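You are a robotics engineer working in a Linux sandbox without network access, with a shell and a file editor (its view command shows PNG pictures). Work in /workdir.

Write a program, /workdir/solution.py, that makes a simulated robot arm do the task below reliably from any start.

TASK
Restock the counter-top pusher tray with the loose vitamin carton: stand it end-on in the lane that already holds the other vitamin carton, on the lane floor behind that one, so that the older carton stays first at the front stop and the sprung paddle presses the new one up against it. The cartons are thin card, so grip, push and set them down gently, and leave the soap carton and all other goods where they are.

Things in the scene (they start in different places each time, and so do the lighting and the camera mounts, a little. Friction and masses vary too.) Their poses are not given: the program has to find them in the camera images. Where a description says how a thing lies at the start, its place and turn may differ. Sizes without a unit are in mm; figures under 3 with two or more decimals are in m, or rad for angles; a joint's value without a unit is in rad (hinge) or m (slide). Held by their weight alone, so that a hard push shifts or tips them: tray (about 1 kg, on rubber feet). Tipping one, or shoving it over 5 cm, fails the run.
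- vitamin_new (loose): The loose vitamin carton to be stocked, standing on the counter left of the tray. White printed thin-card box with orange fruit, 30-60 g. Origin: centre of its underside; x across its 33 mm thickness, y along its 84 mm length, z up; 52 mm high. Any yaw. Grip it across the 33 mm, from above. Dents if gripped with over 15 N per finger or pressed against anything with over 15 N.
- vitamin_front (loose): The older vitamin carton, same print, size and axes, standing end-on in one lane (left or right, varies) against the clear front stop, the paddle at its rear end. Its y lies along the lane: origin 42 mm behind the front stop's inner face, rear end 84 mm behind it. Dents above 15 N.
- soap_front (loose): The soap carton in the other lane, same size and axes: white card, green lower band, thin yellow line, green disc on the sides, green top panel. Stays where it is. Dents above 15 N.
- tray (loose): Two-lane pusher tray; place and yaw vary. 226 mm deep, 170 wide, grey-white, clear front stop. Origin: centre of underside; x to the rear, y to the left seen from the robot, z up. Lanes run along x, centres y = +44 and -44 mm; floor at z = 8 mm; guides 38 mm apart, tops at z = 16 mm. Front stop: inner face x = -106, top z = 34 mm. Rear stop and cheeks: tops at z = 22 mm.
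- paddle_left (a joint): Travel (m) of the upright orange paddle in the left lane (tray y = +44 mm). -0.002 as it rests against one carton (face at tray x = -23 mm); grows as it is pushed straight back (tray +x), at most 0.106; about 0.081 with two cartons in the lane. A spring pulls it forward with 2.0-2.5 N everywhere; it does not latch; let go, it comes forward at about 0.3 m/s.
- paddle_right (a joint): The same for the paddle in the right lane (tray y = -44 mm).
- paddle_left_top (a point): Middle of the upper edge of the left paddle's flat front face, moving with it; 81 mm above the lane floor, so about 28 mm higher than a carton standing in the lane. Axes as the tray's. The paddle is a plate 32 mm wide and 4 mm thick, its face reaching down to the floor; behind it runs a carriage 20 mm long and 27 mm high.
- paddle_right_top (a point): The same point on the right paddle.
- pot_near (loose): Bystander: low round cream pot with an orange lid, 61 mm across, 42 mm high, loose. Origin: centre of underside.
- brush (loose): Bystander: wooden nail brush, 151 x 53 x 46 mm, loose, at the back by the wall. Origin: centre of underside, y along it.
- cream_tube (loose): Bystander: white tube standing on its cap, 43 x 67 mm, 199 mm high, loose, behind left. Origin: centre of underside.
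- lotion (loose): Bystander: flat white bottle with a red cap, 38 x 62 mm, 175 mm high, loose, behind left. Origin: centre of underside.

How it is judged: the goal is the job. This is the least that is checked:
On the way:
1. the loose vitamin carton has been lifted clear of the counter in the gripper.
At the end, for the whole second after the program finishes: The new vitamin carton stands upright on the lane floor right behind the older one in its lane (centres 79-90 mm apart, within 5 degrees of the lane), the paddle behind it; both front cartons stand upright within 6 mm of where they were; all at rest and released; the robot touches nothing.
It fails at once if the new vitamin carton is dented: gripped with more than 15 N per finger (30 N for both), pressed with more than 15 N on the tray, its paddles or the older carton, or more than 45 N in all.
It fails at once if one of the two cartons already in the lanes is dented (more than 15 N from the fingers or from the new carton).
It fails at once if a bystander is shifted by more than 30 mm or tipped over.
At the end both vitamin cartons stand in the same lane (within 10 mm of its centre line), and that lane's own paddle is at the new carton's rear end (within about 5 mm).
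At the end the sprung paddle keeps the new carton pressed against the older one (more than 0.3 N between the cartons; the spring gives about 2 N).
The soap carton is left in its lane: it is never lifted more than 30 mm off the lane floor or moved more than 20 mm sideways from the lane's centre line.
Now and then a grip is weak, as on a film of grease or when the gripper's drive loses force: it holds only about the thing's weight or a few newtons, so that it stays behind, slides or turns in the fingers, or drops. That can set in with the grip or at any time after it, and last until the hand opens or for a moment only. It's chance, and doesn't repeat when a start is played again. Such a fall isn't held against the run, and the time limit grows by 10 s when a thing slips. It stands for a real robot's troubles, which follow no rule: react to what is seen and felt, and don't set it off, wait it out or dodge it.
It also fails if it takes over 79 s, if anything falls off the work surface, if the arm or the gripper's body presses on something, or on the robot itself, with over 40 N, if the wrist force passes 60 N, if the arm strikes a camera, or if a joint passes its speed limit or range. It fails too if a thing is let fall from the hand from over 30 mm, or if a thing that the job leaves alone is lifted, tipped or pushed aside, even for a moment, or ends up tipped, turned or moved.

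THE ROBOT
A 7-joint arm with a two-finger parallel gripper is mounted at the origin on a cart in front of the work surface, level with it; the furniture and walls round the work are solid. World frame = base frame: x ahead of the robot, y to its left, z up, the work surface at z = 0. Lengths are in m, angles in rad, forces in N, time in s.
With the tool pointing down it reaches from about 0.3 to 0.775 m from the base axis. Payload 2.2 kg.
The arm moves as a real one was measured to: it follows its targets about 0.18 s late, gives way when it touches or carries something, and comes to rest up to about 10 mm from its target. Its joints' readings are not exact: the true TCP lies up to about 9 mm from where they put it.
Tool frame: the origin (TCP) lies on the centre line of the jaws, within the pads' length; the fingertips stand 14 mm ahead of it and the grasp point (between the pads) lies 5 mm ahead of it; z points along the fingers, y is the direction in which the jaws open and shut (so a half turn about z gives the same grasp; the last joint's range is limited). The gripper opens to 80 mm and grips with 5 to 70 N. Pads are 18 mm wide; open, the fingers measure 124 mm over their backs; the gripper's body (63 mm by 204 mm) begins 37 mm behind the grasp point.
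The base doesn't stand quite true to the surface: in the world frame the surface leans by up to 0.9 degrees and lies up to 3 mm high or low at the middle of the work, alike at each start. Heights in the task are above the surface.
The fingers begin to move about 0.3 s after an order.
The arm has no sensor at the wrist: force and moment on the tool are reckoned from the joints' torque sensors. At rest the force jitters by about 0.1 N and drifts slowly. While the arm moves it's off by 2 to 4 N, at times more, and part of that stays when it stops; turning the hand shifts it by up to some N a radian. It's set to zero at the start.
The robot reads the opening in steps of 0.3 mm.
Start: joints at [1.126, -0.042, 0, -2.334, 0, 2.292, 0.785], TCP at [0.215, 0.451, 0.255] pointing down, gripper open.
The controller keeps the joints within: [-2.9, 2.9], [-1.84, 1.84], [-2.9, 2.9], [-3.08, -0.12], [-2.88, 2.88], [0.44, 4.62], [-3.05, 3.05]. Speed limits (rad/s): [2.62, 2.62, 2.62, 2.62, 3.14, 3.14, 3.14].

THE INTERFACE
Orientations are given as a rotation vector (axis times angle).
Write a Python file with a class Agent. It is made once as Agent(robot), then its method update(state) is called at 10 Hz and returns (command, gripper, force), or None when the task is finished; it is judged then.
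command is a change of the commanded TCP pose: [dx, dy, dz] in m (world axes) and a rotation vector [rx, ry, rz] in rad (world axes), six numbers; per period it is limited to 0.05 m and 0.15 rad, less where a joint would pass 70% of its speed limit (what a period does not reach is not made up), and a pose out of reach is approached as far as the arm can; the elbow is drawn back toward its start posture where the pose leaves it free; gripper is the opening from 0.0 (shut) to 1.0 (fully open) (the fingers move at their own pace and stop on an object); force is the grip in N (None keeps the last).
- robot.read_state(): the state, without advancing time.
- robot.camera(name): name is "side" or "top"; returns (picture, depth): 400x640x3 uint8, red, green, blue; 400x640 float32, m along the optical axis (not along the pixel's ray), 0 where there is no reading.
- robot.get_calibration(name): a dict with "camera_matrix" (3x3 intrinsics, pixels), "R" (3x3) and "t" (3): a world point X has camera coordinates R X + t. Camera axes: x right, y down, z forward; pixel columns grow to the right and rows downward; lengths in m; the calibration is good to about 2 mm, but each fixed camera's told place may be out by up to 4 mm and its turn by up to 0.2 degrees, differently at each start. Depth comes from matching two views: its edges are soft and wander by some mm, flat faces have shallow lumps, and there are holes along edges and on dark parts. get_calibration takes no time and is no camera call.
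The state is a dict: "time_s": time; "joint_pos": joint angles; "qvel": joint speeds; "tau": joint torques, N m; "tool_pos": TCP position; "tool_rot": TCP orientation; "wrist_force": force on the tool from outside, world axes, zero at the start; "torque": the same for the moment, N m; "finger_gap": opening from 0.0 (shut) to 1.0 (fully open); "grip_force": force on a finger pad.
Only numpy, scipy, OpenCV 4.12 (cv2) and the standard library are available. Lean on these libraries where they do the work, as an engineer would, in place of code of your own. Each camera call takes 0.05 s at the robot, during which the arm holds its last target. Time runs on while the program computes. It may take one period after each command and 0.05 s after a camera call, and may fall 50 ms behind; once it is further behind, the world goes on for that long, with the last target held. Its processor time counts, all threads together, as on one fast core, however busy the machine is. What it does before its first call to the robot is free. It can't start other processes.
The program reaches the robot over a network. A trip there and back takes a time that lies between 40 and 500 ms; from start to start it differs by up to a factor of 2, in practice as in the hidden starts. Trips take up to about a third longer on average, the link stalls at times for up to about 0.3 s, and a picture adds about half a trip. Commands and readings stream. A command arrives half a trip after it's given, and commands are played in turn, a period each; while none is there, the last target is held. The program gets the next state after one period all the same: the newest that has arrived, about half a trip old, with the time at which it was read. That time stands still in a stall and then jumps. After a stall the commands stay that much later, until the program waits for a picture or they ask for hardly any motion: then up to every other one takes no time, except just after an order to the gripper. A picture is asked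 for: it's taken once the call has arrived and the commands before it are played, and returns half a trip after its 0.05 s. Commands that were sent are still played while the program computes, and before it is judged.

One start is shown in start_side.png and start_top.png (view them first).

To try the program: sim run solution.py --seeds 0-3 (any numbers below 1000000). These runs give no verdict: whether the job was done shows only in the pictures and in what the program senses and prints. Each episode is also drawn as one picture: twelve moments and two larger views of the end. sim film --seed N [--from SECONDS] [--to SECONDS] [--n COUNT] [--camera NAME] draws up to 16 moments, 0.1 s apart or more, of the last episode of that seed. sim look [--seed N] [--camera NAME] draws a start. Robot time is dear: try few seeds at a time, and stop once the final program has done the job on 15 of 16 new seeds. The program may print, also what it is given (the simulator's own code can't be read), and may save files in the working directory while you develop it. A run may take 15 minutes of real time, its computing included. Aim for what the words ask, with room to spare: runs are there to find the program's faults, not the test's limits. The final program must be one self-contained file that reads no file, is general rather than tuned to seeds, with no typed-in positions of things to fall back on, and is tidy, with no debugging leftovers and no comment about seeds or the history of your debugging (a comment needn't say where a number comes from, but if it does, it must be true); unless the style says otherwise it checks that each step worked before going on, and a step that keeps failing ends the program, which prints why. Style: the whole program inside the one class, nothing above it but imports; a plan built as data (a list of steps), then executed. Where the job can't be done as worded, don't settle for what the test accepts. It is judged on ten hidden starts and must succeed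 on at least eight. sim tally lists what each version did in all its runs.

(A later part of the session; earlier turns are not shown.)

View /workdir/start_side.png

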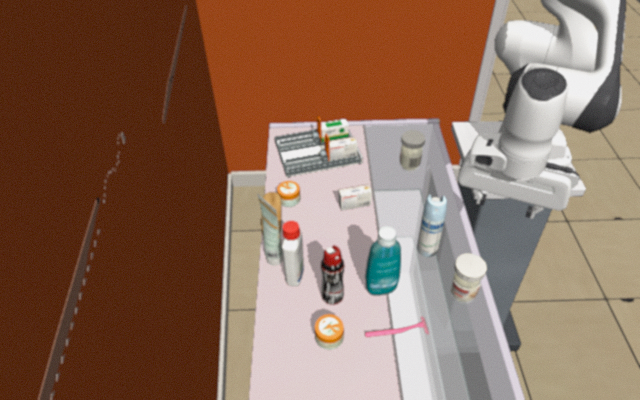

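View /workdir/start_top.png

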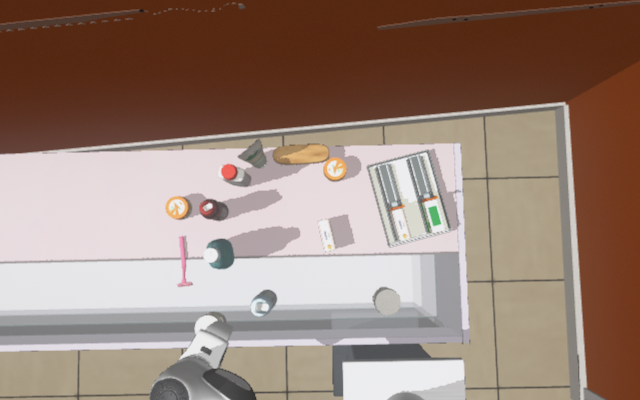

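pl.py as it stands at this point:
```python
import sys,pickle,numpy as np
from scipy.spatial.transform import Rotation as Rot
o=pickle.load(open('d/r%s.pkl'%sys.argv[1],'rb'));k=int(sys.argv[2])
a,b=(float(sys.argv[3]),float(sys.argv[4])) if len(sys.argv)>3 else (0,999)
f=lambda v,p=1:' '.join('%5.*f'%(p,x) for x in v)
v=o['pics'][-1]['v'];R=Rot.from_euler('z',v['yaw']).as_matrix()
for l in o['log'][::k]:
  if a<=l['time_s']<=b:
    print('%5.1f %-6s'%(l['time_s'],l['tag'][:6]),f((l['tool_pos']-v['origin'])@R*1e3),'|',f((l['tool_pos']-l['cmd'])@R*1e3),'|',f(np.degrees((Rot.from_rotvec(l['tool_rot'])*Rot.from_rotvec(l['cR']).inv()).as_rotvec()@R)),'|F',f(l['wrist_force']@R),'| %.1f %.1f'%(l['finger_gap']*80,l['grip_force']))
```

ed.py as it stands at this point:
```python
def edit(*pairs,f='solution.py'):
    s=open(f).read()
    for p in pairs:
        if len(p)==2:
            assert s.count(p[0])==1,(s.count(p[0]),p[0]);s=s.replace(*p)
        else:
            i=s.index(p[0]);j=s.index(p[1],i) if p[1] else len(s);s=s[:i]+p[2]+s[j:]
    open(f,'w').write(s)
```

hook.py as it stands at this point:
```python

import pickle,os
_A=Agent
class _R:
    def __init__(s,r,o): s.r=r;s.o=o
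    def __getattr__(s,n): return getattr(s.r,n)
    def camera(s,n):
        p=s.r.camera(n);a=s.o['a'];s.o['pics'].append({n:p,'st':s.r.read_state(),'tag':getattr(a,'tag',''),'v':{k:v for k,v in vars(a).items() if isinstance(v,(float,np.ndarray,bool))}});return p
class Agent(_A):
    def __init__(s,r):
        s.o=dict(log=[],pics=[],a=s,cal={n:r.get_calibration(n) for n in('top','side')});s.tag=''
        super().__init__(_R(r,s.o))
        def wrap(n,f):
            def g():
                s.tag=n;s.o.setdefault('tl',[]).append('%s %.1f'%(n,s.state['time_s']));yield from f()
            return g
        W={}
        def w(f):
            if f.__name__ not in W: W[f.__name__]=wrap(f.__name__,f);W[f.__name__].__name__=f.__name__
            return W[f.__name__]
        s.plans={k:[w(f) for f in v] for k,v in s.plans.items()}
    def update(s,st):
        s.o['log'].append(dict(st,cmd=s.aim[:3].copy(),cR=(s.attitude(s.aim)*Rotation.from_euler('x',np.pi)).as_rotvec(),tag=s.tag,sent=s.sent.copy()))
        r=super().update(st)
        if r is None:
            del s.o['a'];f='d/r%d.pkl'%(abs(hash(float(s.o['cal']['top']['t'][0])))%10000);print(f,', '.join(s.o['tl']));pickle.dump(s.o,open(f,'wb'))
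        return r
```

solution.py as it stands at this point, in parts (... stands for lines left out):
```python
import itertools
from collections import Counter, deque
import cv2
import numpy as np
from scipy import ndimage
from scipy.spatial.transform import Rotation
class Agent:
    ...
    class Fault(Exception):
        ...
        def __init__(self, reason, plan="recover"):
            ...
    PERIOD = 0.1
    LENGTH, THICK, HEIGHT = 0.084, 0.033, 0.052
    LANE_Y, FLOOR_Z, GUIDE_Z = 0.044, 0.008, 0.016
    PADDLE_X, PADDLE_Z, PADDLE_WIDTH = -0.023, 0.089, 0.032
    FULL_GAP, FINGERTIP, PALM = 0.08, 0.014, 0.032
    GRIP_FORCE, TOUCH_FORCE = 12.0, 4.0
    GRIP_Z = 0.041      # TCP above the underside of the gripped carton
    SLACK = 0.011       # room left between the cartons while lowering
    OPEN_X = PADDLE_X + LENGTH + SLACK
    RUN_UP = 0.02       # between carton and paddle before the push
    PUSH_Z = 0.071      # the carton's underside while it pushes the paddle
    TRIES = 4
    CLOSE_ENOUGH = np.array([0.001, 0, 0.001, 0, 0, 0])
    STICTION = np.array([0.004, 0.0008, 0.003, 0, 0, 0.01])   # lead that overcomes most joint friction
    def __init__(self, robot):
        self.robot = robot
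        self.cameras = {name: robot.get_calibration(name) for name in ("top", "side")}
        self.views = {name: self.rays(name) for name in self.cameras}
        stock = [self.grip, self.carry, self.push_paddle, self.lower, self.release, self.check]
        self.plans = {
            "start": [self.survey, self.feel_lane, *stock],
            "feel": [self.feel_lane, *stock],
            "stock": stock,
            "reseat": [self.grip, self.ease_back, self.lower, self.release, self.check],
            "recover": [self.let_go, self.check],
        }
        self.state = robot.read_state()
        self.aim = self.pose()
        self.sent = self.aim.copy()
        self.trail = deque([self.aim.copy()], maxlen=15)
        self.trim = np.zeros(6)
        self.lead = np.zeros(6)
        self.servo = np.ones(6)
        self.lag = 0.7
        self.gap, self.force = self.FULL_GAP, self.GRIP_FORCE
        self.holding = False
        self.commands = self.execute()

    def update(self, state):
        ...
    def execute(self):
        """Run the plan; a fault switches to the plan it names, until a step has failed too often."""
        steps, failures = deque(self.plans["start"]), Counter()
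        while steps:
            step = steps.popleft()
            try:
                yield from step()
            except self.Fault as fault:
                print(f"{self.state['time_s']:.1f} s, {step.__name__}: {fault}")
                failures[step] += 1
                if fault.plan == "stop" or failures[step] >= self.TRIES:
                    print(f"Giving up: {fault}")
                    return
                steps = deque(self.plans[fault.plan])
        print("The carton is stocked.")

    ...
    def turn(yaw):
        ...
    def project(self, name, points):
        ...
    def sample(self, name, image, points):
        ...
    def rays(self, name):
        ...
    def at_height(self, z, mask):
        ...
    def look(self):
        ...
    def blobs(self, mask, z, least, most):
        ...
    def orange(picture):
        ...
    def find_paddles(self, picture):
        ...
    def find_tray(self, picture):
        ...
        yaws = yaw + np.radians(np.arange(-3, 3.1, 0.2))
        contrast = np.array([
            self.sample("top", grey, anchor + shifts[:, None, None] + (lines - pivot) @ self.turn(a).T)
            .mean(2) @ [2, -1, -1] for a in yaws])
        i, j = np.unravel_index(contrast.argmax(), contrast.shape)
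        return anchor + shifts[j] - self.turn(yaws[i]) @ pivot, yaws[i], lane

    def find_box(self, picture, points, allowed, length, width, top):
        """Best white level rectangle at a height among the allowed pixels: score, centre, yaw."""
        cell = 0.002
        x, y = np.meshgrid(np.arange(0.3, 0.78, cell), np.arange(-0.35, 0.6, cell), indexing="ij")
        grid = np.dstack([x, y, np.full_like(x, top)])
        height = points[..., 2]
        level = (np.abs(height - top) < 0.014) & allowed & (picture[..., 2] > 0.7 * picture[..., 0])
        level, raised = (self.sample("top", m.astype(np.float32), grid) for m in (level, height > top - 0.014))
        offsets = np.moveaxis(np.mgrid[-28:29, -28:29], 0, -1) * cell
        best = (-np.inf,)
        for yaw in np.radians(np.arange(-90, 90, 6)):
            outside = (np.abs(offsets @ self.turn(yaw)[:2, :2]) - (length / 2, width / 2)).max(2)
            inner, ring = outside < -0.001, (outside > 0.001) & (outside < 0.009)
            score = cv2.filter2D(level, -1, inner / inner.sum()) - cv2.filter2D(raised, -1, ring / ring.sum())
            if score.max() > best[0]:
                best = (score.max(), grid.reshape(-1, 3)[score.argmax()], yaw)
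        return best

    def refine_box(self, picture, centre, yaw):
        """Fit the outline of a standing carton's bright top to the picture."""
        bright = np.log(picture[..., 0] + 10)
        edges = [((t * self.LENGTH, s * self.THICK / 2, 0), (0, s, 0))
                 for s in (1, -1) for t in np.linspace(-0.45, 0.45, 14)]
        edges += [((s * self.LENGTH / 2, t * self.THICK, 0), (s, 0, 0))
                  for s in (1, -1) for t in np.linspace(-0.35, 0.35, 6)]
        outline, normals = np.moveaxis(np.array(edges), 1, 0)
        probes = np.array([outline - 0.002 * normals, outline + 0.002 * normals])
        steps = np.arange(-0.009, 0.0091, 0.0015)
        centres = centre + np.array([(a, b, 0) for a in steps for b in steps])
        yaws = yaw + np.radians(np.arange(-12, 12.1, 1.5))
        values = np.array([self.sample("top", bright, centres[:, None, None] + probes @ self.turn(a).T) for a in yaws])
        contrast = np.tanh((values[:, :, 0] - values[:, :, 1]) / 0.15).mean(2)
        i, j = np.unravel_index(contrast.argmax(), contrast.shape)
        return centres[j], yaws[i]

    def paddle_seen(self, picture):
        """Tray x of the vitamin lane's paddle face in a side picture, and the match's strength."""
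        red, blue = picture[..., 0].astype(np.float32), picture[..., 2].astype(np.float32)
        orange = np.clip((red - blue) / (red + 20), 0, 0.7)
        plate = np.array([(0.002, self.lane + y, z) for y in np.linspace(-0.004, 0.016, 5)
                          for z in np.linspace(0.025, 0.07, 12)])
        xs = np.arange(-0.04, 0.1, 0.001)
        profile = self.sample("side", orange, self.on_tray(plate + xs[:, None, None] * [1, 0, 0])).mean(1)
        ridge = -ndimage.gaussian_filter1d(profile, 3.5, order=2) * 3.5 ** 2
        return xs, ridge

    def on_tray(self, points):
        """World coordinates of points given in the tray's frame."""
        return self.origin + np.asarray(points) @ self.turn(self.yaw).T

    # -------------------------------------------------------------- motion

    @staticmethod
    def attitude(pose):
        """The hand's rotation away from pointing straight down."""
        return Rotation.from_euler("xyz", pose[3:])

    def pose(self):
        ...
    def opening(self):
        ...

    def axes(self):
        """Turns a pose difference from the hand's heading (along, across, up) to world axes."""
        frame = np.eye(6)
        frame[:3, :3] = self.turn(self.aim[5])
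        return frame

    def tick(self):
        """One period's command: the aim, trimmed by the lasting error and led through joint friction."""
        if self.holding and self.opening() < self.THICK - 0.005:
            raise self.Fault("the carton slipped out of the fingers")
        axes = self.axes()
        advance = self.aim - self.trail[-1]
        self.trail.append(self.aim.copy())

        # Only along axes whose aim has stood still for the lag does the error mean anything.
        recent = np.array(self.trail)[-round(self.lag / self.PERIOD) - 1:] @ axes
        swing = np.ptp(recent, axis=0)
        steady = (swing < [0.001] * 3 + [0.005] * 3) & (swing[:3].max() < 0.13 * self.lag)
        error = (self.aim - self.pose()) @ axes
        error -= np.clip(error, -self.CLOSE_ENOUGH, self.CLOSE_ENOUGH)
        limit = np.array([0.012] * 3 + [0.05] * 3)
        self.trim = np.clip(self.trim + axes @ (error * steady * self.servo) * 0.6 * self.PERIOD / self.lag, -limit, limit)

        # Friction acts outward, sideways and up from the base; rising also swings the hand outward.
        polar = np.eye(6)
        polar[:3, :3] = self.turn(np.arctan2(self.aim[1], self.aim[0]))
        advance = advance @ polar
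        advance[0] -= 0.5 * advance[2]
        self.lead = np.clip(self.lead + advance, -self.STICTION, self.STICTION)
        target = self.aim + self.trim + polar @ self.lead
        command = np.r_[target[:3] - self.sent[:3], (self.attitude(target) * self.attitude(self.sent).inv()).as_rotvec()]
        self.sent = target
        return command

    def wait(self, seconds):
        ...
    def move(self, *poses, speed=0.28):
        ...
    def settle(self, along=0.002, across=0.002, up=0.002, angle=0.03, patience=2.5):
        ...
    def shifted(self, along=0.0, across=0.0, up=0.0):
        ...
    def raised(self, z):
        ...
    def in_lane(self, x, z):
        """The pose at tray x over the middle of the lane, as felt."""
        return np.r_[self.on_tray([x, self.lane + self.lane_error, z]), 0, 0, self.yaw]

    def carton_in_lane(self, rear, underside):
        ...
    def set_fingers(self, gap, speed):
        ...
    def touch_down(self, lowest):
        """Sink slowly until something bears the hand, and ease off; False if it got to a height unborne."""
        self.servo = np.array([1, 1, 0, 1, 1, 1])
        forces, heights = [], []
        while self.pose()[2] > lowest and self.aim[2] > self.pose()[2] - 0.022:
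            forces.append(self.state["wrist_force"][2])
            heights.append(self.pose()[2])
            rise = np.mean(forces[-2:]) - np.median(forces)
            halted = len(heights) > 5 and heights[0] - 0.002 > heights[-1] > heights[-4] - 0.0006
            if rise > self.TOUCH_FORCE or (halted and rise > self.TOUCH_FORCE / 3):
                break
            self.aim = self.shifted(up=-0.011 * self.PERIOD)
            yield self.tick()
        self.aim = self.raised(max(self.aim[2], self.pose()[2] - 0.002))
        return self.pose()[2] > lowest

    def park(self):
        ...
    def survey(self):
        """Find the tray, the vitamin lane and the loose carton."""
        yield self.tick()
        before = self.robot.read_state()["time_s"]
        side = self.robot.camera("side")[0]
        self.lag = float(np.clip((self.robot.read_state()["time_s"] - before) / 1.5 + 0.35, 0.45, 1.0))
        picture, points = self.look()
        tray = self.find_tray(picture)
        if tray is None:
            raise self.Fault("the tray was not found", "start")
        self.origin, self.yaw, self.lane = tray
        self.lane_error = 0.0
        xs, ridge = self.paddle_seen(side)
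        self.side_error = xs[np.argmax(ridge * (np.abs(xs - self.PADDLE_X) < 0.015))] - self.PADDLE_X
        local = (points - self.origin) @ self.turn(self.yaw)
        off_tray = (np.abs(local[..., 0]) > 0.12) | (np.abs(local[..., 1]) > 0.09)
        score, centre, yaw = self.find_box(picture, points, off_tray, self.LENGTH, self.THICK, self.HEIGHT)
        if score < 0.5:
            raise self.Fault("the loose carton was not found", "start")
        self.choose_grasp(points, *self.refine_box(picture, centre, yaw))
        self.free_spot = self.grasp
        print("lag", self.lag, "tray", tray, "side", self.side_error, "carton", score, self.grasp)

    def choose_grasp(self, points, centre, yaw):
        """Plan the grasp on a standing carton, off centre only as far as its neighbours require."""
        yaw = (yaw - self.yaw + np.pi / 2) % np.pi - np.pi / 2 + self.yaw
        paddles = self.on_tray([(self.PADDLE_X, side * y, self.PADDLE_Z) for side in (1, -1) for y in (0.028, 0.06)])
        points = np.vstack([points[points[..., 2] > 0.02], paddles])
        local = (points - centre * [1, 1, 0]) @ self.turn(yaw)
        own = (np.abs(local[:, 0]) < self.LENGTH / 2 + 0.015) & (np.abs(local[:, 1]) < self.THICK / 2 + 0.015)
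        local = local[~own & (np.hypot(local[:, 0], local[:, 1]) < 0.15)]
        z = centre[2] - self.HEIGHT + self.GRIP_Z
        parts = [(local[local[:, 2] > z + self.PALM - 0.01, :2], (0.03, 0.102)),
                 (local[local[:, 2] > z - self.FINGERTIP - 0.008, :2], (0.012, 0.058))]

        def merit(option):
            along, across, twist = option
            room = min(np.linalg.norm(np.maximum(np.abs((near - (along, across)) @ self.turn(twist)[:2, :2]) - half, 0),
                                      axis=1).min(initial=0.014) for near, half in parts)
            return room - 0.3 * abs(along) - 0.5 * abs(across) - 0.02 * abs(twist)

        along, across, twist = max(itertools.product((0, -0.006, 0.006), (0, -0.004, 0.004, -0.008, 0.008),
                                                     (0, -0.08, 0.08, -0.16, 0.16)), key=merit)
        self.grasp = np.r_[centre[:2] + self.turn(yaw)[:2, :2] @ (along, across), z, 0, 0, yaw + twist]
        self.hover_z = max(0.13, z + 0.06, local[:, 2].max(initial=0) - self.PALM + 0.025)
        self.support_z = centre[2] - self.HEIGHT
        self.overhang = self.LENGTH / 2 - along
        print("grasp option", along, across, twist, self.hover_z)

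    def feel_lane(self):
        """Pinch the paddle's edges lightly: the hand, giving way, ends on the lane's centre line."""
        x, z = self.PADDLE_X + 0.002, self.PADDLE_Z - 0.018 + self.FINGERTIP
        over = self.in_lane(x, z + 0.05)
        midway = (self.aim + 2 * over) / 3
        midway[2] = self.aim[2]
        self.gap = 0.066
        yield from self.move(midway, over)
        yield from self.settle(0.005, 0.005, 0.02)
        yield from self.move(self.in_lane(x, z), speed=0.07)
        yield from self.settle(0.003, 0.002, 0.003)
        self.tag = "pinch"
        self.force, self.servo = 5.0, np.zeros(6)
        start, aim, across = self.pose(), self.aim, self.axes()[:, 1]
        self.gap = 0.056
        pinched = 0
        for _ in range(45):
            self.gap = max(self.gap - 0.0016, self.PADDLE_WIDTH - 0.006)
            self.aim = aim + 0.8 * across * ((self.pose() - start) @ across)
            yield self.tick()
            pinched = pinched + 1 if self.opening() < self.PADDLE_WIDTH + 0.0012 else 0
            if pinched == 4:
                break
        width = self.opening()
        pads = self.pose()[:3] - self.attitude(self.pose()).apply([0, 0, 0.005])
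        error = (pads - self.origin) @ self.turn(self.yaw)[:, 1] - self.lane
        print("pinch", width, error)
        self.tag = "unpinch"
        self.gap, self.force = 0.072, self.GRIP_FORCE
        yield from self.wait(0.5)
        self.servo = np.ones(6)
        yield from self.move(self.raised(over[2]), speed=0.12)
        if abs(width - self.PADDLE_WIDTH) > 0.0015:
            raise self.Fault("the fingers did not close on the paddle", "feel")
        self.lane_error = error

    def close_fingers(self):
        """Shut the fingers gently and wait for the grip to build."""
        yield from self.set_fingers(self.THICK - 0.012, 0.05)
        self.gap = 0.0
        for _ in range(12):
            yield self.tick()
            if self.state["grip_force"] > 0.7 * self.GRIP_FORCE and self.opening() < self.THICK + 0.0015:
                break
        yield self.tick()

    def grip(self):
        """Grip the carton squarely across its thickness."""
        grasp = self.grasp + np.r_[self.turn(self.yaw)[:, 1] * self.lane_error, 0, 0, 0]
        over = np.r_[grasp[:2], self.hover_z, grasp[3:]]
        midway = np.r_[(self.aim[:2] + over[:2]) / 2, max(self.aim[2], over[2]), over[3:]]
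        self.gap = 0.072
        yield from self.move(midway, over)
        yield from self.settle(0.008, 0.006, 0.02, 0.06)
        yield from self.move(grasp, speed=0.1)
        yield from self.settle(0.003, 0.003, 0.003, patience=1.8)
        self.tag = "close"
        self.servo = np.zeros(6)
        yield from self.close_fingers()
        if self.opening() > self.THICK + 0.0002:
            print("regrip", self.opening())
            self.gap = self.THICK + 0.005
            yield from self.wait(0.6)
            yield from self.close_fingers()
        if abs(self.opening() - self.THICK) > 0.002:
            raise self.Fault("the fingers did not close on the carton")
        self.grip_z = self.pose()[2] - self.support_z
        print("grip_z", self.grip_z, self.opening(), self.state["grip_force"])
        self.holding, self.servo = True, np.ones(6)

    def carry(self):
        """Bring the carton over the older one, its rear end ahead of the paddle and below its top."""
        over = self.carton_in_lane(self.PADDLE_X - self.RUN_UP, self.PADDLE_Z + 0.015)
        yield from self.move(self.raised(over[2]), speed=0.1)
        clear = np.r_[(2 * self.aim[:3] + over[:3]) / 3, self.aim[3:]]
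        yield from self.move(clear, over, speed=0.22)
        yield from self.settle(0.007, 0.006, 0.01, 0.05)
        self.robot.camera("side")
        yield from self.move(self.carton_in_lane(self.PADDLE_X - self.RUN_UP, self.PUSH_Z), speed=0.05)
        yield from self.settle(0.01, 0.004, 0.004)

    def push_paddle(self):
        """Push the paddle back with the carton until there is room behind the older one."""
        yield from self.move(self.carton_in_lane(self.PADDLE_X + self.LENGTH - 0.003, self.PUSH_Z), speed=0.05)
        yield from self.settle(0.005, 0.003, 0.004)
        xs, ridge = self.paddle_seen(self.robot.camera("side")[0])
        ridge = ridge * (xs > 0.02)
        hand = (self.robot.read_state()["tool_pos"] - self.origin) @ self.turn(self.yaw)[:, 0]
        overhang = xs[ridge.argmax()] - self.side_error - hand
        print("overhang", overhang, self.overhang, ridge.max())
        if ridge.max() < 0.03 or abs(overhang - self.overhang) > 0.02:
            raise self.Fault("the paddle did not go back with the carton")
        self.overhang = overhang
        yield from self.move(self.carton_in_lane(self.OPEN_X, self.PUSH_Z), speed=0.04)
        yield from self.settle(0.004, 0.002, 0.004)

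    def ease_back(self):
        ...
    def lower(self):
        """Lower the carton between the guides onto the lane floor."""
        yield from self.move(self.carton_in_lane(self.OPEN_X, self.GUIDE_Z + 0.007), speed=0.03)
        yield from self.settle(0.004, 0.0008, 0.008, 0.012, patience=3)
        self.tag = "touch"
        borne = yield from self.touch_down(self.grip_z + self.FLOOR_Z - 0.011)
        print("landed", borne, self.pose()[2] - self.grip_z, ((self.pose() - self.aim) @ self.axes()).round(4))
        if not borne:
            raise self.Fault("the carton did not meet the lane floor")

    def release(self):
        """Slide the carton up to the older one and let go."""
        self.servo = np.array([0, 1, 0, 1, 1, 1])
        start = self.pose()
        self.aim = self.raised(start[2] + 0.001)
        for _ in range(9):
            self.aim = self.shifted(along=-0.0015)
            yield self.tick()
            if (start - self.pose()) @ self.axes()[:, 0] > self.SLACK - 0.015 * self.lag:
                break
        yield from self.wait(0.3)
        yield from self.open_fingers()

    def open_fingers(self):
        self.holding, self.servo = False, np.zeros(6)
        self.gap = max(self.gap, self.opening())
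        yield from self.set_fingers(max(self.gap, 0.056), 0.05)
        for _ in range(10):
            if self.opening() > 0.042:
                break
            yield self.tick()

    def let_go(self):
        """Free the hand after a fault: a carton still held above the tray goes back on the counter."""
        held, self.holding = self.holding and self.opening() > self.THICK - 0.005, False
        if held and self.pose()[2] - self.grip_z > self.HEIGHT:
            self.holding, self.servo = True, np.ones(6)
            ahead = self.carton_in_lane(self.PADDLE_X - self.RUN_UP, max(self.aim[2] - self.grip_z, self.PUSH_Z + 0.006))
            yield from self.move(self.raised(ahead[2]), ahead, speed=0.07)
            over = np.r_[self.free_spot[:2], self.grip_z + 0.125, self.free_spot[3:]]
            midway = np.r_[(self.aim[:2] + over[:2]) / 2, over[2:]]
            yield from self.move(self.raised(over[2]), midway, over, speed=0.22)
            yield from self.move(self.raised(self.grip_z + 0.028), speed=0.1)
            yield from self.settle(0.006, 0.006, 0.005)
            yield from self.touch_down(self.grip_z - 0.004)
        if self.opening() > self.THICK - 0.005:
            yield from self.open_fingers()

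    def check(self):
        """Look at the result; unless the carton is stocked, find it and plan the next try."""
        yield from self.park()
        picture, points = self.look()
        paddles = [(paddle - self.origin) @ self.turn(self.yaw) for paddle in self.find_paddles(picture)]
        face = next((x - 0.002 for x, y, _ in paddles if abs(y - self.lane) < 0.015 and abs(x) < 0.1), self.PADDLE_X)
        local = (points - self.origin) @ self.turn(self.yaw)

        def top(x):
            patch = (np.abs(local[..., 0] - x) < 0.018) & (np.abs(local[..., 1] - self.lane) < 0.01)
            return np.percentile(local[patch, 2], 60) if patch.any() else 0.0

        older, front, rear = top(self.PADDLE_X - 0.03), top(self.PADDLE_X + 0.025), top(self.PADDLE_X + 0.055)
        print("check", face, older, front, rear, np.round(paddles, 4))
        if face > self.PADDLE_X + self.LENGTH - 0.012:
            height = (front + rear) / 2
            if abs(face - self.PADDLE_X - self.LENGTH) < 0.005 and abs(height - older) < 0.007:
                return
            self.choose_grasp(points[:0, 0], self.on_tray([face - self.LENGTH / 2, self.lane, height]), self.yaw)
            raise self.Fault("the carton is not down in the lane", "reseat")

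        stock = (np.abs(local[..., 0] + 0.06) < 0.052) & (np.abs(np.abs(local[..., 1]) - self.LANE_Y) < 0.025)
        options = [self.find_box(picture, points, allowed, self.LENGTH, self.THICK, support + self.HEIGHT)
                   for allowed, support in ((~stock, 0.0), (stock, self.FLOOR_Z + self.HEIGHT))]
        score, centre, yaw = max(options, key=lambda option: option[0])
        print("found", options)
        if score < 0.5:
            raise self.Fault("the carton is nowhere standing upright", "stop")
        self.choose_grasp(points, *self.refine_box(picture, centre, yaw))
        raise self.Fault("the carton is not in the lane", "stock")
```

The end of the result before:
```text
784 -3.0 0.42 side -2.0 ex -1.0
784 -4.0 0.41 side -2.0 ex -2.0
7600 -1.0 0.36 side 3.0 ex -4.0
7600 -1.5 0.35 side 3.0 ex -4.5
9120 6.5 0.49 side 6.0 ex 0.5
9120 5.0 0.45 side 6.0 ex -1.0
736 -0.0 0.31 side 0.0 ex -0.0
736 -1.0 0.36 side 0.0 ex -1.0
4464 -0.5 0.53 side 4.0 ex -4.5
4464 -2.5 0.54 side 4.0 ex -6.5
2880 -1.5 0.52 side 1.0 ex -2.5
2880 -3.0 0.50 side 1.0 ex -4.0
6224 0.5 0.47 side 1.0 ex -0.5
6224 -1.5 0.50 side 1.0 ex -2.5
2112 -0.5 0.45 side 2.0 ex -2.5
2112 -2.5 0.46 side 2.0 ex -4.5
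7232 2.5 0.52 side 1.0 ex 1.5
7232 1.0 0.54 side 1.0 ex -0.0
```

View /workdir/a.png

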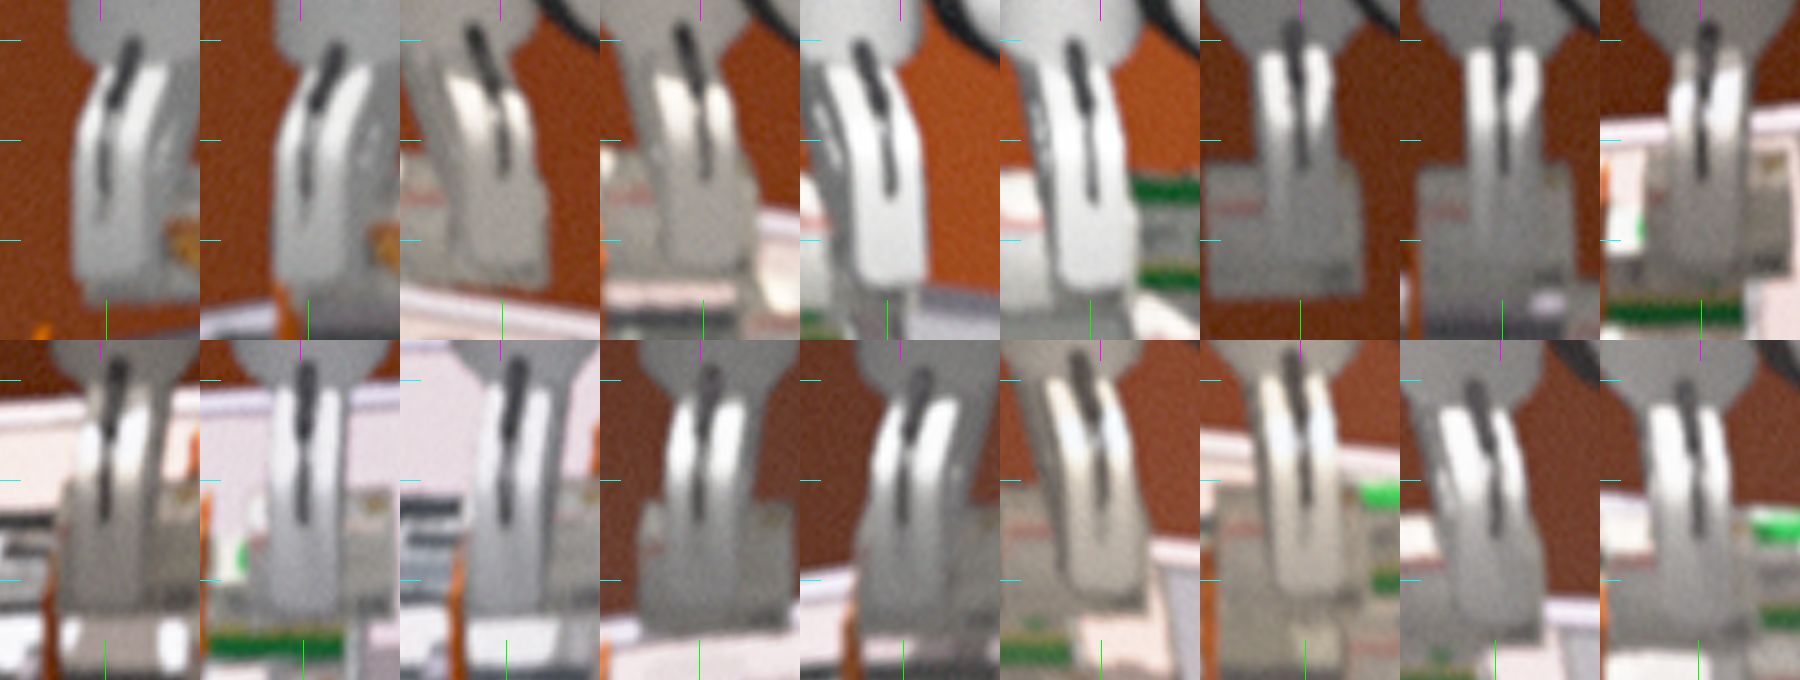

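```bash
cd /workdir; python3 pl.py 2112 3 12 35 | awk 'NR<14||NR>38'; python3 - <<'E'
from ed import edit
edit(
("    def paddle_seen","    def on_tray",'''    def paddle_seen(self, picture, least, most):
        """Tray x, within a range, of the vitamin lane's paddle face in a side picture, or None."""
        red, blue = picture[..., 0].astype(np.float32), picture[..., 2].astype(np.float32)
        orange = np.clip((red - blue) / (red + 20), 0, 0.7)
        plate = np.array([(0.002, self.lane + y, z) for y in np.linspace(-0.004, 0.016, 5)
                          for z in np.linspace(0.025, 0.07, 12)])
        xs = np.arange(-0.06, 0.11, 0.001)
        profile = self.sample("side", orange, self.on_tray(plate + xs[:, None, None] * [1, 0, 0])).mean(1)
        ridge = -ndimage.gaussian_filter1d(profile, 3.5, order=2) * 3.5 ** 2 * ((xs > least) & (xs < most))
        return xs[ridge.argmax()] if ridge.max() > 0.03 else None

    def hand_seen(self, picture):
        """How far along its heading the hand appears from its reading in a side picture, or None.

        The mark is the dark seam down the middle of the gripper body's end.
        """
        pose = self.pose()
        xs = np.arange(-0.03, 0.03, 0.0005)
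        seam = np.array([[(x, 0.1, z) for z in np.linspace(0.07, 0.115, 20)] for x in xs])
        points = pose[:3] + seam @ self.attitude(pose).as_matrix().T
        profile = self.sample("side", np.log(picture.mean(2) + 10), points).mean(1)
        darkness = np.minimum(profile[:-36], profile[36:]) - ndimage.uniform_filter1d(profile, 7)[18:-18]
        return xs[18 + darkness.argmax()] if darkness.max() > 0.15 else None

'''),
("        self.lane_error = 0.0\n","        local = (points",'''        paddle = self.paddle_seen(side, self.PADDLE_X - 0.016, self.PADDLE_X + 0.016)
        if paddle is None:
            raise self.Fault("the side camera does not show the paddle", "start")
        self.side_error = paddle - self.PADDLE_X
'''),
("self.on_tray([x, self.lane + self.lane_error, z])","self.on_tray([x, self.lane, z] + self.offset)"),
("self.turn(self.yaw)[:, 1] * self.lane_error, 0, 0, 0]","self.turn(self.yaw) @ self.offset, 0, 0, 0]"),
("        self.holding = False\n        self.commands","        self.holding = False\n        self.unloaded = None            # wrist force before a guarded move\n        self.offset = np.zeros(3)       # the arm's reading less the top camera's, in tray axes\n        self.commands"),
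("    def feel_lane(self):","    def close_fingers",'''    def sight_hand(self):
        """Go over the paddle and see how far along the lane the hand really is."""
        over = self.in_lane(self.PADDLE_X, self.PADDLE_Z + 0.045)
        midway = (self.aim + 2 * over) / 3
        midway[2] = self.aim[2]
        self.gap = 0.07
        yield from self.move(midway, over)
        yield from self.settle(0.008, 0.008, 0.01)
        picture = self.robot.camera("side")[0]
        self.state = self.robot.read_state()
        seen = self.hand_seen(picture)
        if seen is None:
            raise self.Fault("the side camera does not show the hand", "feel")
        self.offset[0] = self.side_error - seen

    def feel_lane(self):
        """Pinch the paddle's edges lightly: the hand, giving way, ends on the lane's centre line."""
        z = self.PADDLE_Z - 0.018 + self.FINGERTIP
        for shift in (0.002, 0.01, -0.006):
            yield from self.move(self.in_lane(self.PADDLE_X + shift, z), speed=0.07)
            yield from self.settle(0.003, 0.003, 0.004)
            width, pads = yield from self.pinch()
            print("pinch", width, self.offset, pads[1] - self.lane)
            if abs(width - self.PADDLE_WIDTH) < 0.0015:
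                self.offset[1] = pads[1] - self.lane
                yield from self.move(self.raised(z + 0.05), speed=0.12)
                return
        yield from self.move(self.raised(z + 0.05), speed=0.12)
        raise self.Fault("the fingers did not close on the paddle", "feel")

    def pinch(self):
        """Shut the fingers slowly, following their push, and reopen: the width met and the pads' place in the tray."""
        self.force, self.servo = 5.0, np.zeros(6)
        start, aim, across = self.pose(), self.aim, self.axes()[:, 1]
        self.gap, shut = 0.058, 0
        for _ in range(45):
            self.gap = max(self.gap - 0.0016, self.PADDLE_WIDTH - 0.006)
            self.aim = aim + 0.8 * across * ((self.pose() - start) @ across)
            yield self.tick()
            shut = shut + 1 if self.opening() < self.PADDLE_WIDTH + 0.0012 else 0
            if shut == 4:
                break
        width, pose = self.opening(), self.pose()
        self.gap = 0.072
        yield from self.wait(0.5)
        self.force, self.servo = self.GRIP_FORCE, np.ones(6)
        return width, self.in_tray(pose[:3] - self.attitude(pose).apply([0, 0, 0.005]))

'''),
("    # -------------------------------------------------------------- motion",'''    def in_tray(self, points):
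        """Tray coordinates of world points."""
        return (points - self.origin) @ self.turn(self.yaw)

    # -------------------------------------------------------------- motion'''),
('[self.survey, self.feel_lane, *stock]','[self.survey, self.sight_hand, self.feel_lane, *stock]'),
('"feel": [self.feel_lane','"feel": [self.sight_hand, self.feel_lane'),
("    def tick(self):","        axes = self.axes()",'''    def watch(self):
        """Raise a fault if the held carton slips or, in a guarded move, meets resistance."""
        if self.holding and self.opening() < self.THICK - 0.005:
            raise self.Fault("the carton slipped out of the fingers")
        if self.holding and self.state["grip_force"] < self.GRIP_FORCE / 2:
            raise self.Fault("the grip went weak")
        if self.unloaded is not None:
            load = self.state["wrist_force"] - self.unloaded
            if load[2] > 5.5 or np.linalg.norm(load) > 10:
                raise self.Fault("the carton ran into something")

    def tick(self):
        """One period's command: the aim, trimmed by the lasting error and led through joint friction."""
        self.watch()
        self.forces.append(self.state["wrist_force"])
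'''),
("        self.trim = np.zeros(6)\n","        self.forces = deque(maxlen=8)\n        self.trim = np.zeros(6)\n"),
("                failures[step] += 1\n","                failures[step] += 1\n                self.holding, self.unloaded = False, None\n"),
("        self.servo = np.array([1, 1, 0, 1, 1, 1])\n        forces","        self.servo, self.unloaded = np.array([1, 1, 0, 1, 1, 1]), None\n        forces"),
('''        if abs(self.opening() - self.THICK) > 0.002:
            raise self.Fault("the fingers did not close on the carton")
''','''        if abs(self.opening() - self.THICK) > 0.002:
            raise self.Fault("the fingers did not close on the carton")
'''),
("        if self.opening() > self.THICK + 0.0002:","        if self.opening() > self.THICK + 0.0002 or self.state[\"grip_force\"] < self.GRIP_FORCE / 2:"),
("            self.gap = self.THICK + 0.005\n","            self.gap = self.THICK + 0.01\n"),
('''        self.robot.camera("side")
        yield from self.move(self.carton_in_lane(self.PADDLE_X - self.RUN_UP, self.PUSH_Z), speed=0.05)''',
'''        self.unloaded = np.mean(self.forces, axis=0)
        yield from self.move(self.carton_in_lane(self.PADDLE_X - self.RUN_UP, self.PUSH_Z), speed=0.04)'''),
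("        xs, ridge = self.paddle_seen(self.robot","        yield from self.move(self.carton_in_lane(self.OPEN_X, self.PUSH_Z)",'''        face = self.paddle_seen(self.robot.camera("side")[0], 0.02, 0.1)
        if face is None:
            raise self.Fault("the paddle did not go back with the carton")
        hand = self.in_tray(self.robot.read_state()["tool_pos"]) - self.offset
        overhang = face - self.side_error - hand[0]
        print("overhang", overhang, self.overhang)
        if abs(overhang - self.overhang) > 0.015:
            raise self.Fault("the carton has shifted in the fingers")
        self.overhang = overhang
'''),
("        yield from self.move(self.carton_in_lane(self.OPEN_X, self.GUIDE_Z + 0.007), speed=0.03)\n",
'''        self.unloaded = np.mean(self.forces, axis=0)
        past_older = self.carton_in_lane(self.OPEN_X, self.HEIGHT - 0.006)
        if past_older[2] < self.aim[2]:
            yield from self.move(past_older, speed=0.018)
        yield from self.move(self.carton_in_lane(self.OPEN_X, self.GUIDE_Z + 0.005), speed=0.025)
'''),
("self.FLOOR_Z - 0.011)","self.FLOOR_Z - 0.012)"),
("    def release(self):\n        \"\"\"Slide the carton up to the older one and let go.\"\"\"\n","    def release(self):\n        \"\"\"Slide the carton up to the older one and let go.\"\"\"\n        self.holding = False\n"),
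("        self.holding, self.servo = False, np.zeros(6)\n","        self.servo = np.zeros(6)\n"),
("    def let_go(self):",None,'''    def let_go(self):
        """Free the hand after a fault. A carton still held is first stood in the lane or on the counter."""
        self.aim = np.r_[self.pose()[:3], self.aim[3:]]
        self.servo = np.ones(6)
        if abs(self.opening() - self.THICK) < 0.005 and self.grip_z is not None:
            x, y, z = self.in_tray(self.aim[:3])
            over_tray = abs(x) < 0.16 and abs(y) < 0.13
            if over_tray and z - self.grip_z < self.HEIGHT - 0.008:
                yield from self.touch_down(self.grip_z + self.FLOOR_Z - 0.012)
            else:
                if z - self.grip_z > self.HEIGHT - 0.008:
                    yield from self.return_to_counter(over_tray)
                yield from self.touch_down(self.grip_z - 0.004)
        if self.opening() > self.THICK - 0.005:
            yield from self.open_fingers()
        self.grip_z = None

    def return_to_counter(self, over_tray):
        """Bring the held carton to just above the place where it first stood."""
        path = []
        if over_tray and self.aim[2] < self.grip_z + self.PADDLE_Z:
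            ahead = self.carton_in_lane(self.PADDLE_X - self.RUN_UP, self.PUSH_Z + 0.006)
            yield from self.move(self.raised(ahead[2]), ahead, speed=0.07)
        over = np.r_[self.free_spot[:2], self.grip_z + 0.125, self.free_spot[3:]]
        if np.linalg.norm(over[:2] - self.aim[:2]) > 0.03:
            midway = np.r_[(self.aim[:2] + over[:2]) / 2, over[2:]]
            yield from self.move(self.raised(over[2]), midway, over, speed=0.22)
        yield from self.move(self.raised(self.grip_z + 0.028), speed=0.1)
        yield from self.settle(0.006, 0.006, 0.005)

    def check(self):
        """Look at the result; unless the carton is stocked, find it and plan the next try."""
        yield from self.park()
        picture, points = self.look()
        local = self.in_tray(points)
        faces = [x - 0.002 for x, y, _ in map(self.in_tray, self.find_paddles(picture))
                 if abs(y - self.lane) < 0.015 and self.PADDLE_X - 0.01 < x < 0.1]
        if not faces:
            raise self.Fault("the top camera does not show the paddle")
        face = max(faces)

        if face > self.PADDLE_X + self.LENGTH - 0.012:
            place = self.on_tray([face - self.LENGTH / 2, self.lane, self.FLOOR_Z + self.HEIGHT])
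            top = np.mean([self.top_of(seen, place, self.yaw) for seen in (points, self.look()[1])])
            aside = self.in_tray(self.refine_box(picture, place, self.yaw)[0])[1] - self.lane
            print("check", face, top, aside)
            if abs(face - self.PADDLE_X - self.LENGTH) < 0.005 and abs(top - place[2]) < 0.006 and abs(aside) < 0.007:
                return
            self.choose_grasp(np.empty((0, 3)), np.r_[place[:2], max(top, place[2])], self.yaw)
            raise self.Fault("the carton is not down in the lane", "reseat")

        on_stock = (np.abs(local[..., 0] + 0.06) < 0.052) & (np.abs(np.abs(local[..., 1]) - self.LANE_Y) < 0.025)
        options = [self.find_box(picture, points, allowed, support + self.HEIGHT)
                   for allowed, support in ((~on_stock, 0.0), (points[..., 2] > 0, self.FLOOR_Z + self.HEIGHT))]
        score, centre, yaw = max(options, key=lambda option: option[0])
        print("found", options)
        if score < 0.5:
            raise self.Fault("the carton is nowhere standing upright", "stop")
        if np.all(np.abs(self.in_tray(centre)[:2]) < (0.113, 0.085)):
            centre[2] = self.top_of(points, centre, yaw)
        self.choose_grasp(points, *self.refine_box(picture, centre, yaw))
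        raise self.Fault("the carton is not in the lane", "stock")
'''.replace("        path = []\n","")),
("    def refine_box(",'''    def top_of(self, points, centre, yaw):
        """Measured height of the top of a carton at a place."""
        local = np.abs((points - centre) @ self.turn(yaw))
        patch = (local[..., 0] < 0.033) & (local[..., 1] < 0.01)
        return np.percentile(points[patch, 2], 60) if patch.any() else 0.0

    def refine_box('''),
("allowed, length, width, top):","allowed, top):"),("- (length / 2, width / 2))","- (self.LENGTH / 2, self.THICK / 2))"),
("off_tray, self.LENGTH, self.THICK, self.HEIGHT)","off_tray, self.HEIGHT)"),
("Best white level rectangle at a height","Best match for a carton's white top at a height"),
("        local = (points - self.origin) @ self.turn(self.yaw)\n        off","        local = self.in_tray(points)\n        off"),
("        self.holding = False\n        self.unloaded","        self.holding = False\n        self.grip_z = None              # TCP above the carton's underside, once gripped\n        self.unloaded"),
)
edit(("        if r is None:\n",'''        if INJ and r is not None and s.tag in ('carry','lower','push_paddle','touch') and 'k' not in s.o:
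            if s.tag==INJ[0]: s.o['k']=st['time_s']
        if 'k' in s.o and r is not None and not s.o.get('done') and st['time_s']>s.o['k']+INJ[1]:
            if r[1]>.42 or st['time_s']>s.o['k']+INJ[1]+INJ[2]: s.o['done']=1
            elif st['finger_gap']>.38: r=(r[0],INJ[3]/80,r[2])
        if r is None:
'''),("        r=super().update(st)\n","        if 'k' in s.o and st['time_s']>s.o['k']+INJ[1] and s.o.get('n',0)<60 and INJ[4] and st['finger_gap']>.38: st=dict(st,grip_force=12.)\n        r=super().update(st)\n"),f='hook.py')
E
cat > go <<'E'
(cat solution.py; echo "INJ=${2:-None}"; cat hook.py) > dev.py; sim run dev.py --seeds $1 | grep -v -e drawn -e printed -e '^    lag' -e 'grasp option'
E
sh go 4; sh go 10 "('carry',0.3,0.6,36,1)" ; sh go 11 "('push_paddle',0.0,99,32.9,1)"
```

```text
 12.1 grip   -16.6 196.8 125.8 |  -0.6  -0.7  55.2 |  -0.1   0.6  -0.3 |F  -0.3   6.2   0.6 | 72.0 0.0
 12.4 grip   -18.5 196.3 100.9 |  -2.4  -1.2  56.6 |  -0.3   1.0  -0.6 |F   0.7   7.6   0.7 | 72.0 0.0
 12.7 grip   -18.9 196.1  70.5 |  -2.8  -1.3  29.5 |  -0.4   1.0  -0.7 |F   2.3   6.2  -0.1 | 72.0 0.0
 13.0 grip   -18.3 196.5  44.2 |  -2.2  -1.0   3.2 |  -0.4   0.8  -0.6 |F   2.9   7.2  -1.9 | 72.0 0.0
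 13.3 close  -16.1 197.5  39.6 |  -0.1   0.1  -1.4 |  -0.2   0.5  -0.6 |F   1.9   7.0  -1.2 | 72.0 0.0
 13.6 close  -14.6 198.5  40.4 |   1.4   1.0  -0.6 |  -0.0   0.2  -0.6 |F   1.6   6.6  -0.2 | 72.0 0.0
 13.9 close  -14.4 198.8  40.5 |   1.6   1.3  -0.5 |   0.1   0.2  -0.7 |F   1.4   7.3  -0.7 | 68.7 0.0
 14.2 close  -14.4 198.9  40.5 |   1.6   1.4  -0.5 |   0.2   0.2  -0.7 |F   1.7   7.4  -0.9 | 54.3 0.0
 14.5 close  -14.4 199.0  40.5 |   1.6   1.5  -0.5 |   0.2   0.2  -0.7 |F   2.0   7.3  -1.1 | 38.8 0.0
 14.8 close  -14.4 199.0  40.5 |   1.6   1.5  -0.5 |   0.3   0.2  -0.7 |F   2.0   7.0  -1.1 | 32.9 11.9
 15.1 carry  -14.4 199.0  40.5 |   1.6   1.5 -19.3 |   0.3   0.2  -0.7 |F   1.6   6.9  -0.8 | 32.9 11.9
 15.4 carry  -14.4 199.0  40.5 |   1.6   1.6 -47.5 |   0.4   0.2  -0.8 |F   2.0   6.9  -1.4 | 32.9 11.9
 15.7 carry   -9.7 200.2  52.7 |   6.3   2.7 -63.5 |   0.6  -0.6  -0.8 |F   2.2   6.7  -2.6 | 32.9 11.9
 24.5 push_p  15.0  40.4 110.7 | -16.6   0.6  -0.7 |   0.1   0.0  -0.0 |F  -3.8   3.0  -0.1 | 32.9 11.8
 24.8 push_p  23.0  40.3 110.9 | -16.4   0.5  -0.6 |   0.1   0.1  -0.1 |F  -4.1   3.1   0.0 | 32.9 11.8
 25.1 push_p  33.5  40.2 110.9 |  -5.9   0.3  -0.6 |   0.1   0.1  -0.1 |F  -2.9   3.8  -0.3 | 32.9 11.8
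 25.4 lower   37.0  40.2 110.7 |  -2.4   0.4   2.1 |   0.1   0.0  -0.1 |F  -3.5   3.4   0.2 | 32.9 11.8
 25.7 lower   37.2  40.5 110.1 |  -2.2   0.6   9.9 |   0.1   0.0  -0.0 |F  -3.1   3.9   0.5 | 32.9 11.8
 26.0 lower   36.5  41.4 104.0 |  -2.9   1.5  12.3 |   0.2   0.5   0.0 |F  -3.5   3.6   1.5 | 32.9 11.8
 26.3 lower   36.1  41.5  95.6 |  -3.4   1.6  12.3 |   0.2   0.9   0.0 |F  -1.8   4.2   0.3 | 32.9 11.8
 26.6 lower   36.4  41.5  90.1 |  -3.0   1.6  15.3 |   0.2   0.9   0.0 |F  -2.0   3.9  -0.2 | 32.9 11.8
 26.9 lower   36.9  41.5  82.4 |  -2.5   1.6  16.1 |   0.2   0.7  -0.0 |F  -3.6   5.4   0.7 | 32.9 11.8
 27.2 lower   37.5  41.4  73.6 |  -1.9   1.6  10.1 |   0.2   0.4  -0.0 |F  -3.2   4.9   0.2 | 32.9 11.8
 27.5 lower   38.0  41.2  66.0 |  -1.4   1.3   2.5 |   0.2   0.2  -0.1 |F  -2.3   4.4   0.7 | 32.9 11.8
 27.8 lower   38.6  40.9  63.8 |  -0.8   1.1   0.3 |   0.2   0.1  -0.1 |F  -2.7   4.5   0.3 | 32.9 11.8
 28.1 lower   38.9  40.9  63.8 |  -0.5   1.1   0.3 |   0.2   0.0  -0.1 |F  -2.9   4.6   0.6 | 32.9 11.8
 28.4 lower   39.0  40.9  63.8 |  -0.4   1.1   0.3 |   0.2  -0.0  -0.1 |F  -3.3   4.9   0.6 | 32.9 11.8
 28.7 lower   39.1  40.9  63.8 |  -0.3   1.0   0.3 |   0.2  -0.0  -0.1 |F  -3.2   4.8   0.5 | 32.9 11.8
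 29.0 lower   39.1  40.7  63.7 |  -0.3   0.8   0.2 |   0.2  -0.0  -0.1 |F  -3.1   5.0   0.4 | 32.9 11.9
 29.3 touch   39.1  40.4  63.5 |  -0.3   0.5   2.3 |   0.1  -0.0  -0.1 |F  -3.2   4.7   0.2 | 32.9 11.9
 29.6 touch   39.1  40.0  63.1 |  -0.3   0.2   5.2 |   0.1  -0.1  -0.1 |F  -3.4   4.0   0.6 | 32.9 11.8
 29.9 touch   39.1  39.1  60.4 |  -0.3  -0.7   5.7 |   0.1  -0.1  -0.2 |F  -3.5   3.5   1.0 | 32.9 11.8
 30.2 touch   39.1  38.8  57.0 |  -0.3  -1.0   5.6 |   0.0  -0.1  -0.2 |F  -3.0   3.3   1.4 | 32.9 11.8
 30.5 touch   39.1  38.9  53.8 |  -0.3  -0.9   5.7 |   0.0  -0.0  -0.2 |F  -2.1   4.0   0.5 | 32.9 11.8
 30.8 touch   39.2  39.2  50.5 |  -0.2  -0.7   5.7 |   0.0  -0.0  -0.2 |F  -2.1   3.5  -0.0 | 32.9 11.8
 31.1 touch   39.2  39.5  47.3 |  -0.2  -0.4   5.9 |   0.0  -0.0  -0.1 |F  -2.3   3.8  -0.7 | 32.9 11.8
 31.4 touch   39.3  39.6  46.5 |  -0.1  -0.2   8.3 |   0.0  -0.0  -0.1 |F  -3.7   3.9   1.8 | 32.9 11.8
 31.7 releas  39.4  39.6  46.4 |   3.0  -0.2  -1.0 |   0.0  -0.0  -0.1 |F  -4.3   3.9   3.8 | 32.9 11.8
 32.0 releas  39.5  39.6  46.6 |   7.6  -0.3  -0.8 |   0.0  -0.1  -0.1 |F  -2.8   3.2  -1.4 | 32.9 11.8
 32.3 releas  39.4  39.6  46.6 |  12.0  -0.3  -0.9 |   0.0  -0.1  -0.1 |F  -2.0   3.6  -0.9 | 32.9 11.8
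 32.6 releas  36.2  39.7  46.6 |  10.3  -0.2  -0.9 |  -0.0  -0.1  -0.1 |F  -3.4   3.5  -1.0 | 32.9 11.8
 32.9 releas  32.4  39.7  46.5 |   6.5  -0.1  -1.0 |  -0.0  -0.1  -0.1 |F  -3.3   2.6  -1.0 | 32.9 11.8
 33.2 releas  31.7  39.7  46.5 |   5.8  -0.1  -1.0 |  -0.0  -0.0  -0.1 |F  -3.0   3.6  -0.8 | 32.9 11.8
 33.5 releas  33.5  39.5  47.9 |   7.6  -0.3   0.4 |  -0.1  -0.5  -0.1 |F  -1.4   3.8  -1.2 | 44.7 0.0
 33.8 check   33.7  39.5  48.1 |   7.8  -0.4 -17.2 |  -0.1  -0.6  -0.1 |F  -1.5   3.3  -1.1 | 55.9 0.0
 34.1 check   36.0  39.3  54.1 |  10.1  -0.6 -38.1 |  -0.1  -1.1  -0.1 |F  -0.8   4.2  -1.7 | 55.9 0.0
 34.4 check   37.1  39.1  79.9 |  11.2  -0.7 -30.1 |  -0.2  -1.4  -0.1 |F  -1.9   4.0  -0.6 | 55.9 0.0
 34.7 check   34.4  39.3 106.0 |   8.5  -0.5 -49.0 |  -0.1  -1.1  -0.1 |F   0.1   4.4  -2.3 | 55.9 0.0
 35.0 check   30.9  39.6 128.0 |  31.5  -0.1 -76.0 |  -0.1  -0.5  -0.2 |F  -0.6   3.8  -1.6 | 55.9 0.0
seed 4: ran (36.18 s, 0.32 s of it while the program computed)
  peaks (forces smoothed over 0.04 s; joint_speed as a share of its limit): {'wrist_N': 5.44, 'joint_speed': 0.34}
    pinch 0.03157863354037267 [0.0105 0.     0.    ] -0.005352830947895813
    grip_z 0.04003705437518439 0.03256546583850932 11.962708085775375
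    overhang 0.04069453990061015 0.042
    landed True 0.0038858384707042976 [-0.0004 -0.0001  0.002  -0.0005 -0.0008  0.0005]
    check 0.05865030686034424 0.057686526311010164 -0.0030206775233478436
    The carton is stocked.
    d/r4624.pkl survey 0.0, sight_hand 0.0, feel_lane 4.3, grip 9.6, carry 14.4, push_paddle 18.9, lower 24.0, release 29.3, check 31.3
1 run
seed 10: ran (51.82 s, 2.11 s of it while the program computed)
  peaks (forces smoothed over 0.04 s; joint_speed as a share of its limit): {'wrist_N': 49.67, 'joint_speed': 0.36}
    pinch 0.03157863354037267 [0.003 0.    0.   ] -0.005903352385751848
    grip_z 0.04132547072860587 0.032894409937888204 11.926672160625458
    16.4 s, carry: the carton slipped out of the fingers
    found [(np.float32(0.35761672), array([0.568, 0.594, 0.052]), np.float64(-1.4660765716752369)), (np.float32(0.5358059), array([0.33 , 0.17 , 0.112]), np.float64(-1.361356816555577))]
    18.1 s, check: the carton is not in the lane
    regrip 0.05526260869565218
    32.3 s, grip: the fingers did not close on the carton
    found [(np.float32(0.3455166), array([0.566, 0.594, 0.052]), np.float64(-1.4660765716752369)), (np.float32(0.53855145), array([0.332, 0.162, 0.112]), np.float64(-1.4660765716752369))]
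    34.0 s, check: the carton is not in the lane
    regrip 0.05460472049689441
    48.1 s, grip: the fingers did not close on the carton
    found [(np.float32(0.32085586), array([0.57 , 0.596, 0.052]), np.float64(-1.4660765716752369)), (np.float32(0.4743879), array([0.33 , 0.18 , 0.112]), np.float64(1.4660765716752369))]
    49.7 s, check: the carton is nowhere standing upright
    Giving up: the carton is nowhere standing upright
    d/r4640.pkl survey 0.0, sight_hand 0.0, feel_lane 3.9, grip 9.0, carry 14.7, let_go 16.4, check 16.4, grip 18.1, let_go 32.3, check 32.4, grip 34.0, let_go 48.1, check 48.2
1 run
seed 11: ran (33.16 s, 0.78 s of it while the program computed)
  peaks (forces smoothed over 0.04 s; joint_speed as a share of its limit): {'wrist_N': 4.93, 'joint_speed': 0.34}
    pinch 0.03157863354037267 [0.014 0.    0.   ] -0.0010683019004970387
    grip_z 0.0410242928359606 0.032894409937888204 11.89205914735794
    19.6 s, push_paddle: the paddle did not go back with the carton
    found [(np.float32(0.4392417), array([0.556, 0.598, 0.052]), np.float64(-1.4660765716752369)), (np.float32(0.47297618), array([0.3  , 0.046, 0.112]), np.float64(0.0))]
    31.0 s, check: the carton is nowhere standing upright
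    Giving up: the carton is nowhere standing upright
    d/r2816.pkl survey 0.0, sight_hand 0.0, feel_lane 3.8, grip 9.0, carry 13.0, push_paddle 16.9, let_go 19.6, check 28.3
1 run
```

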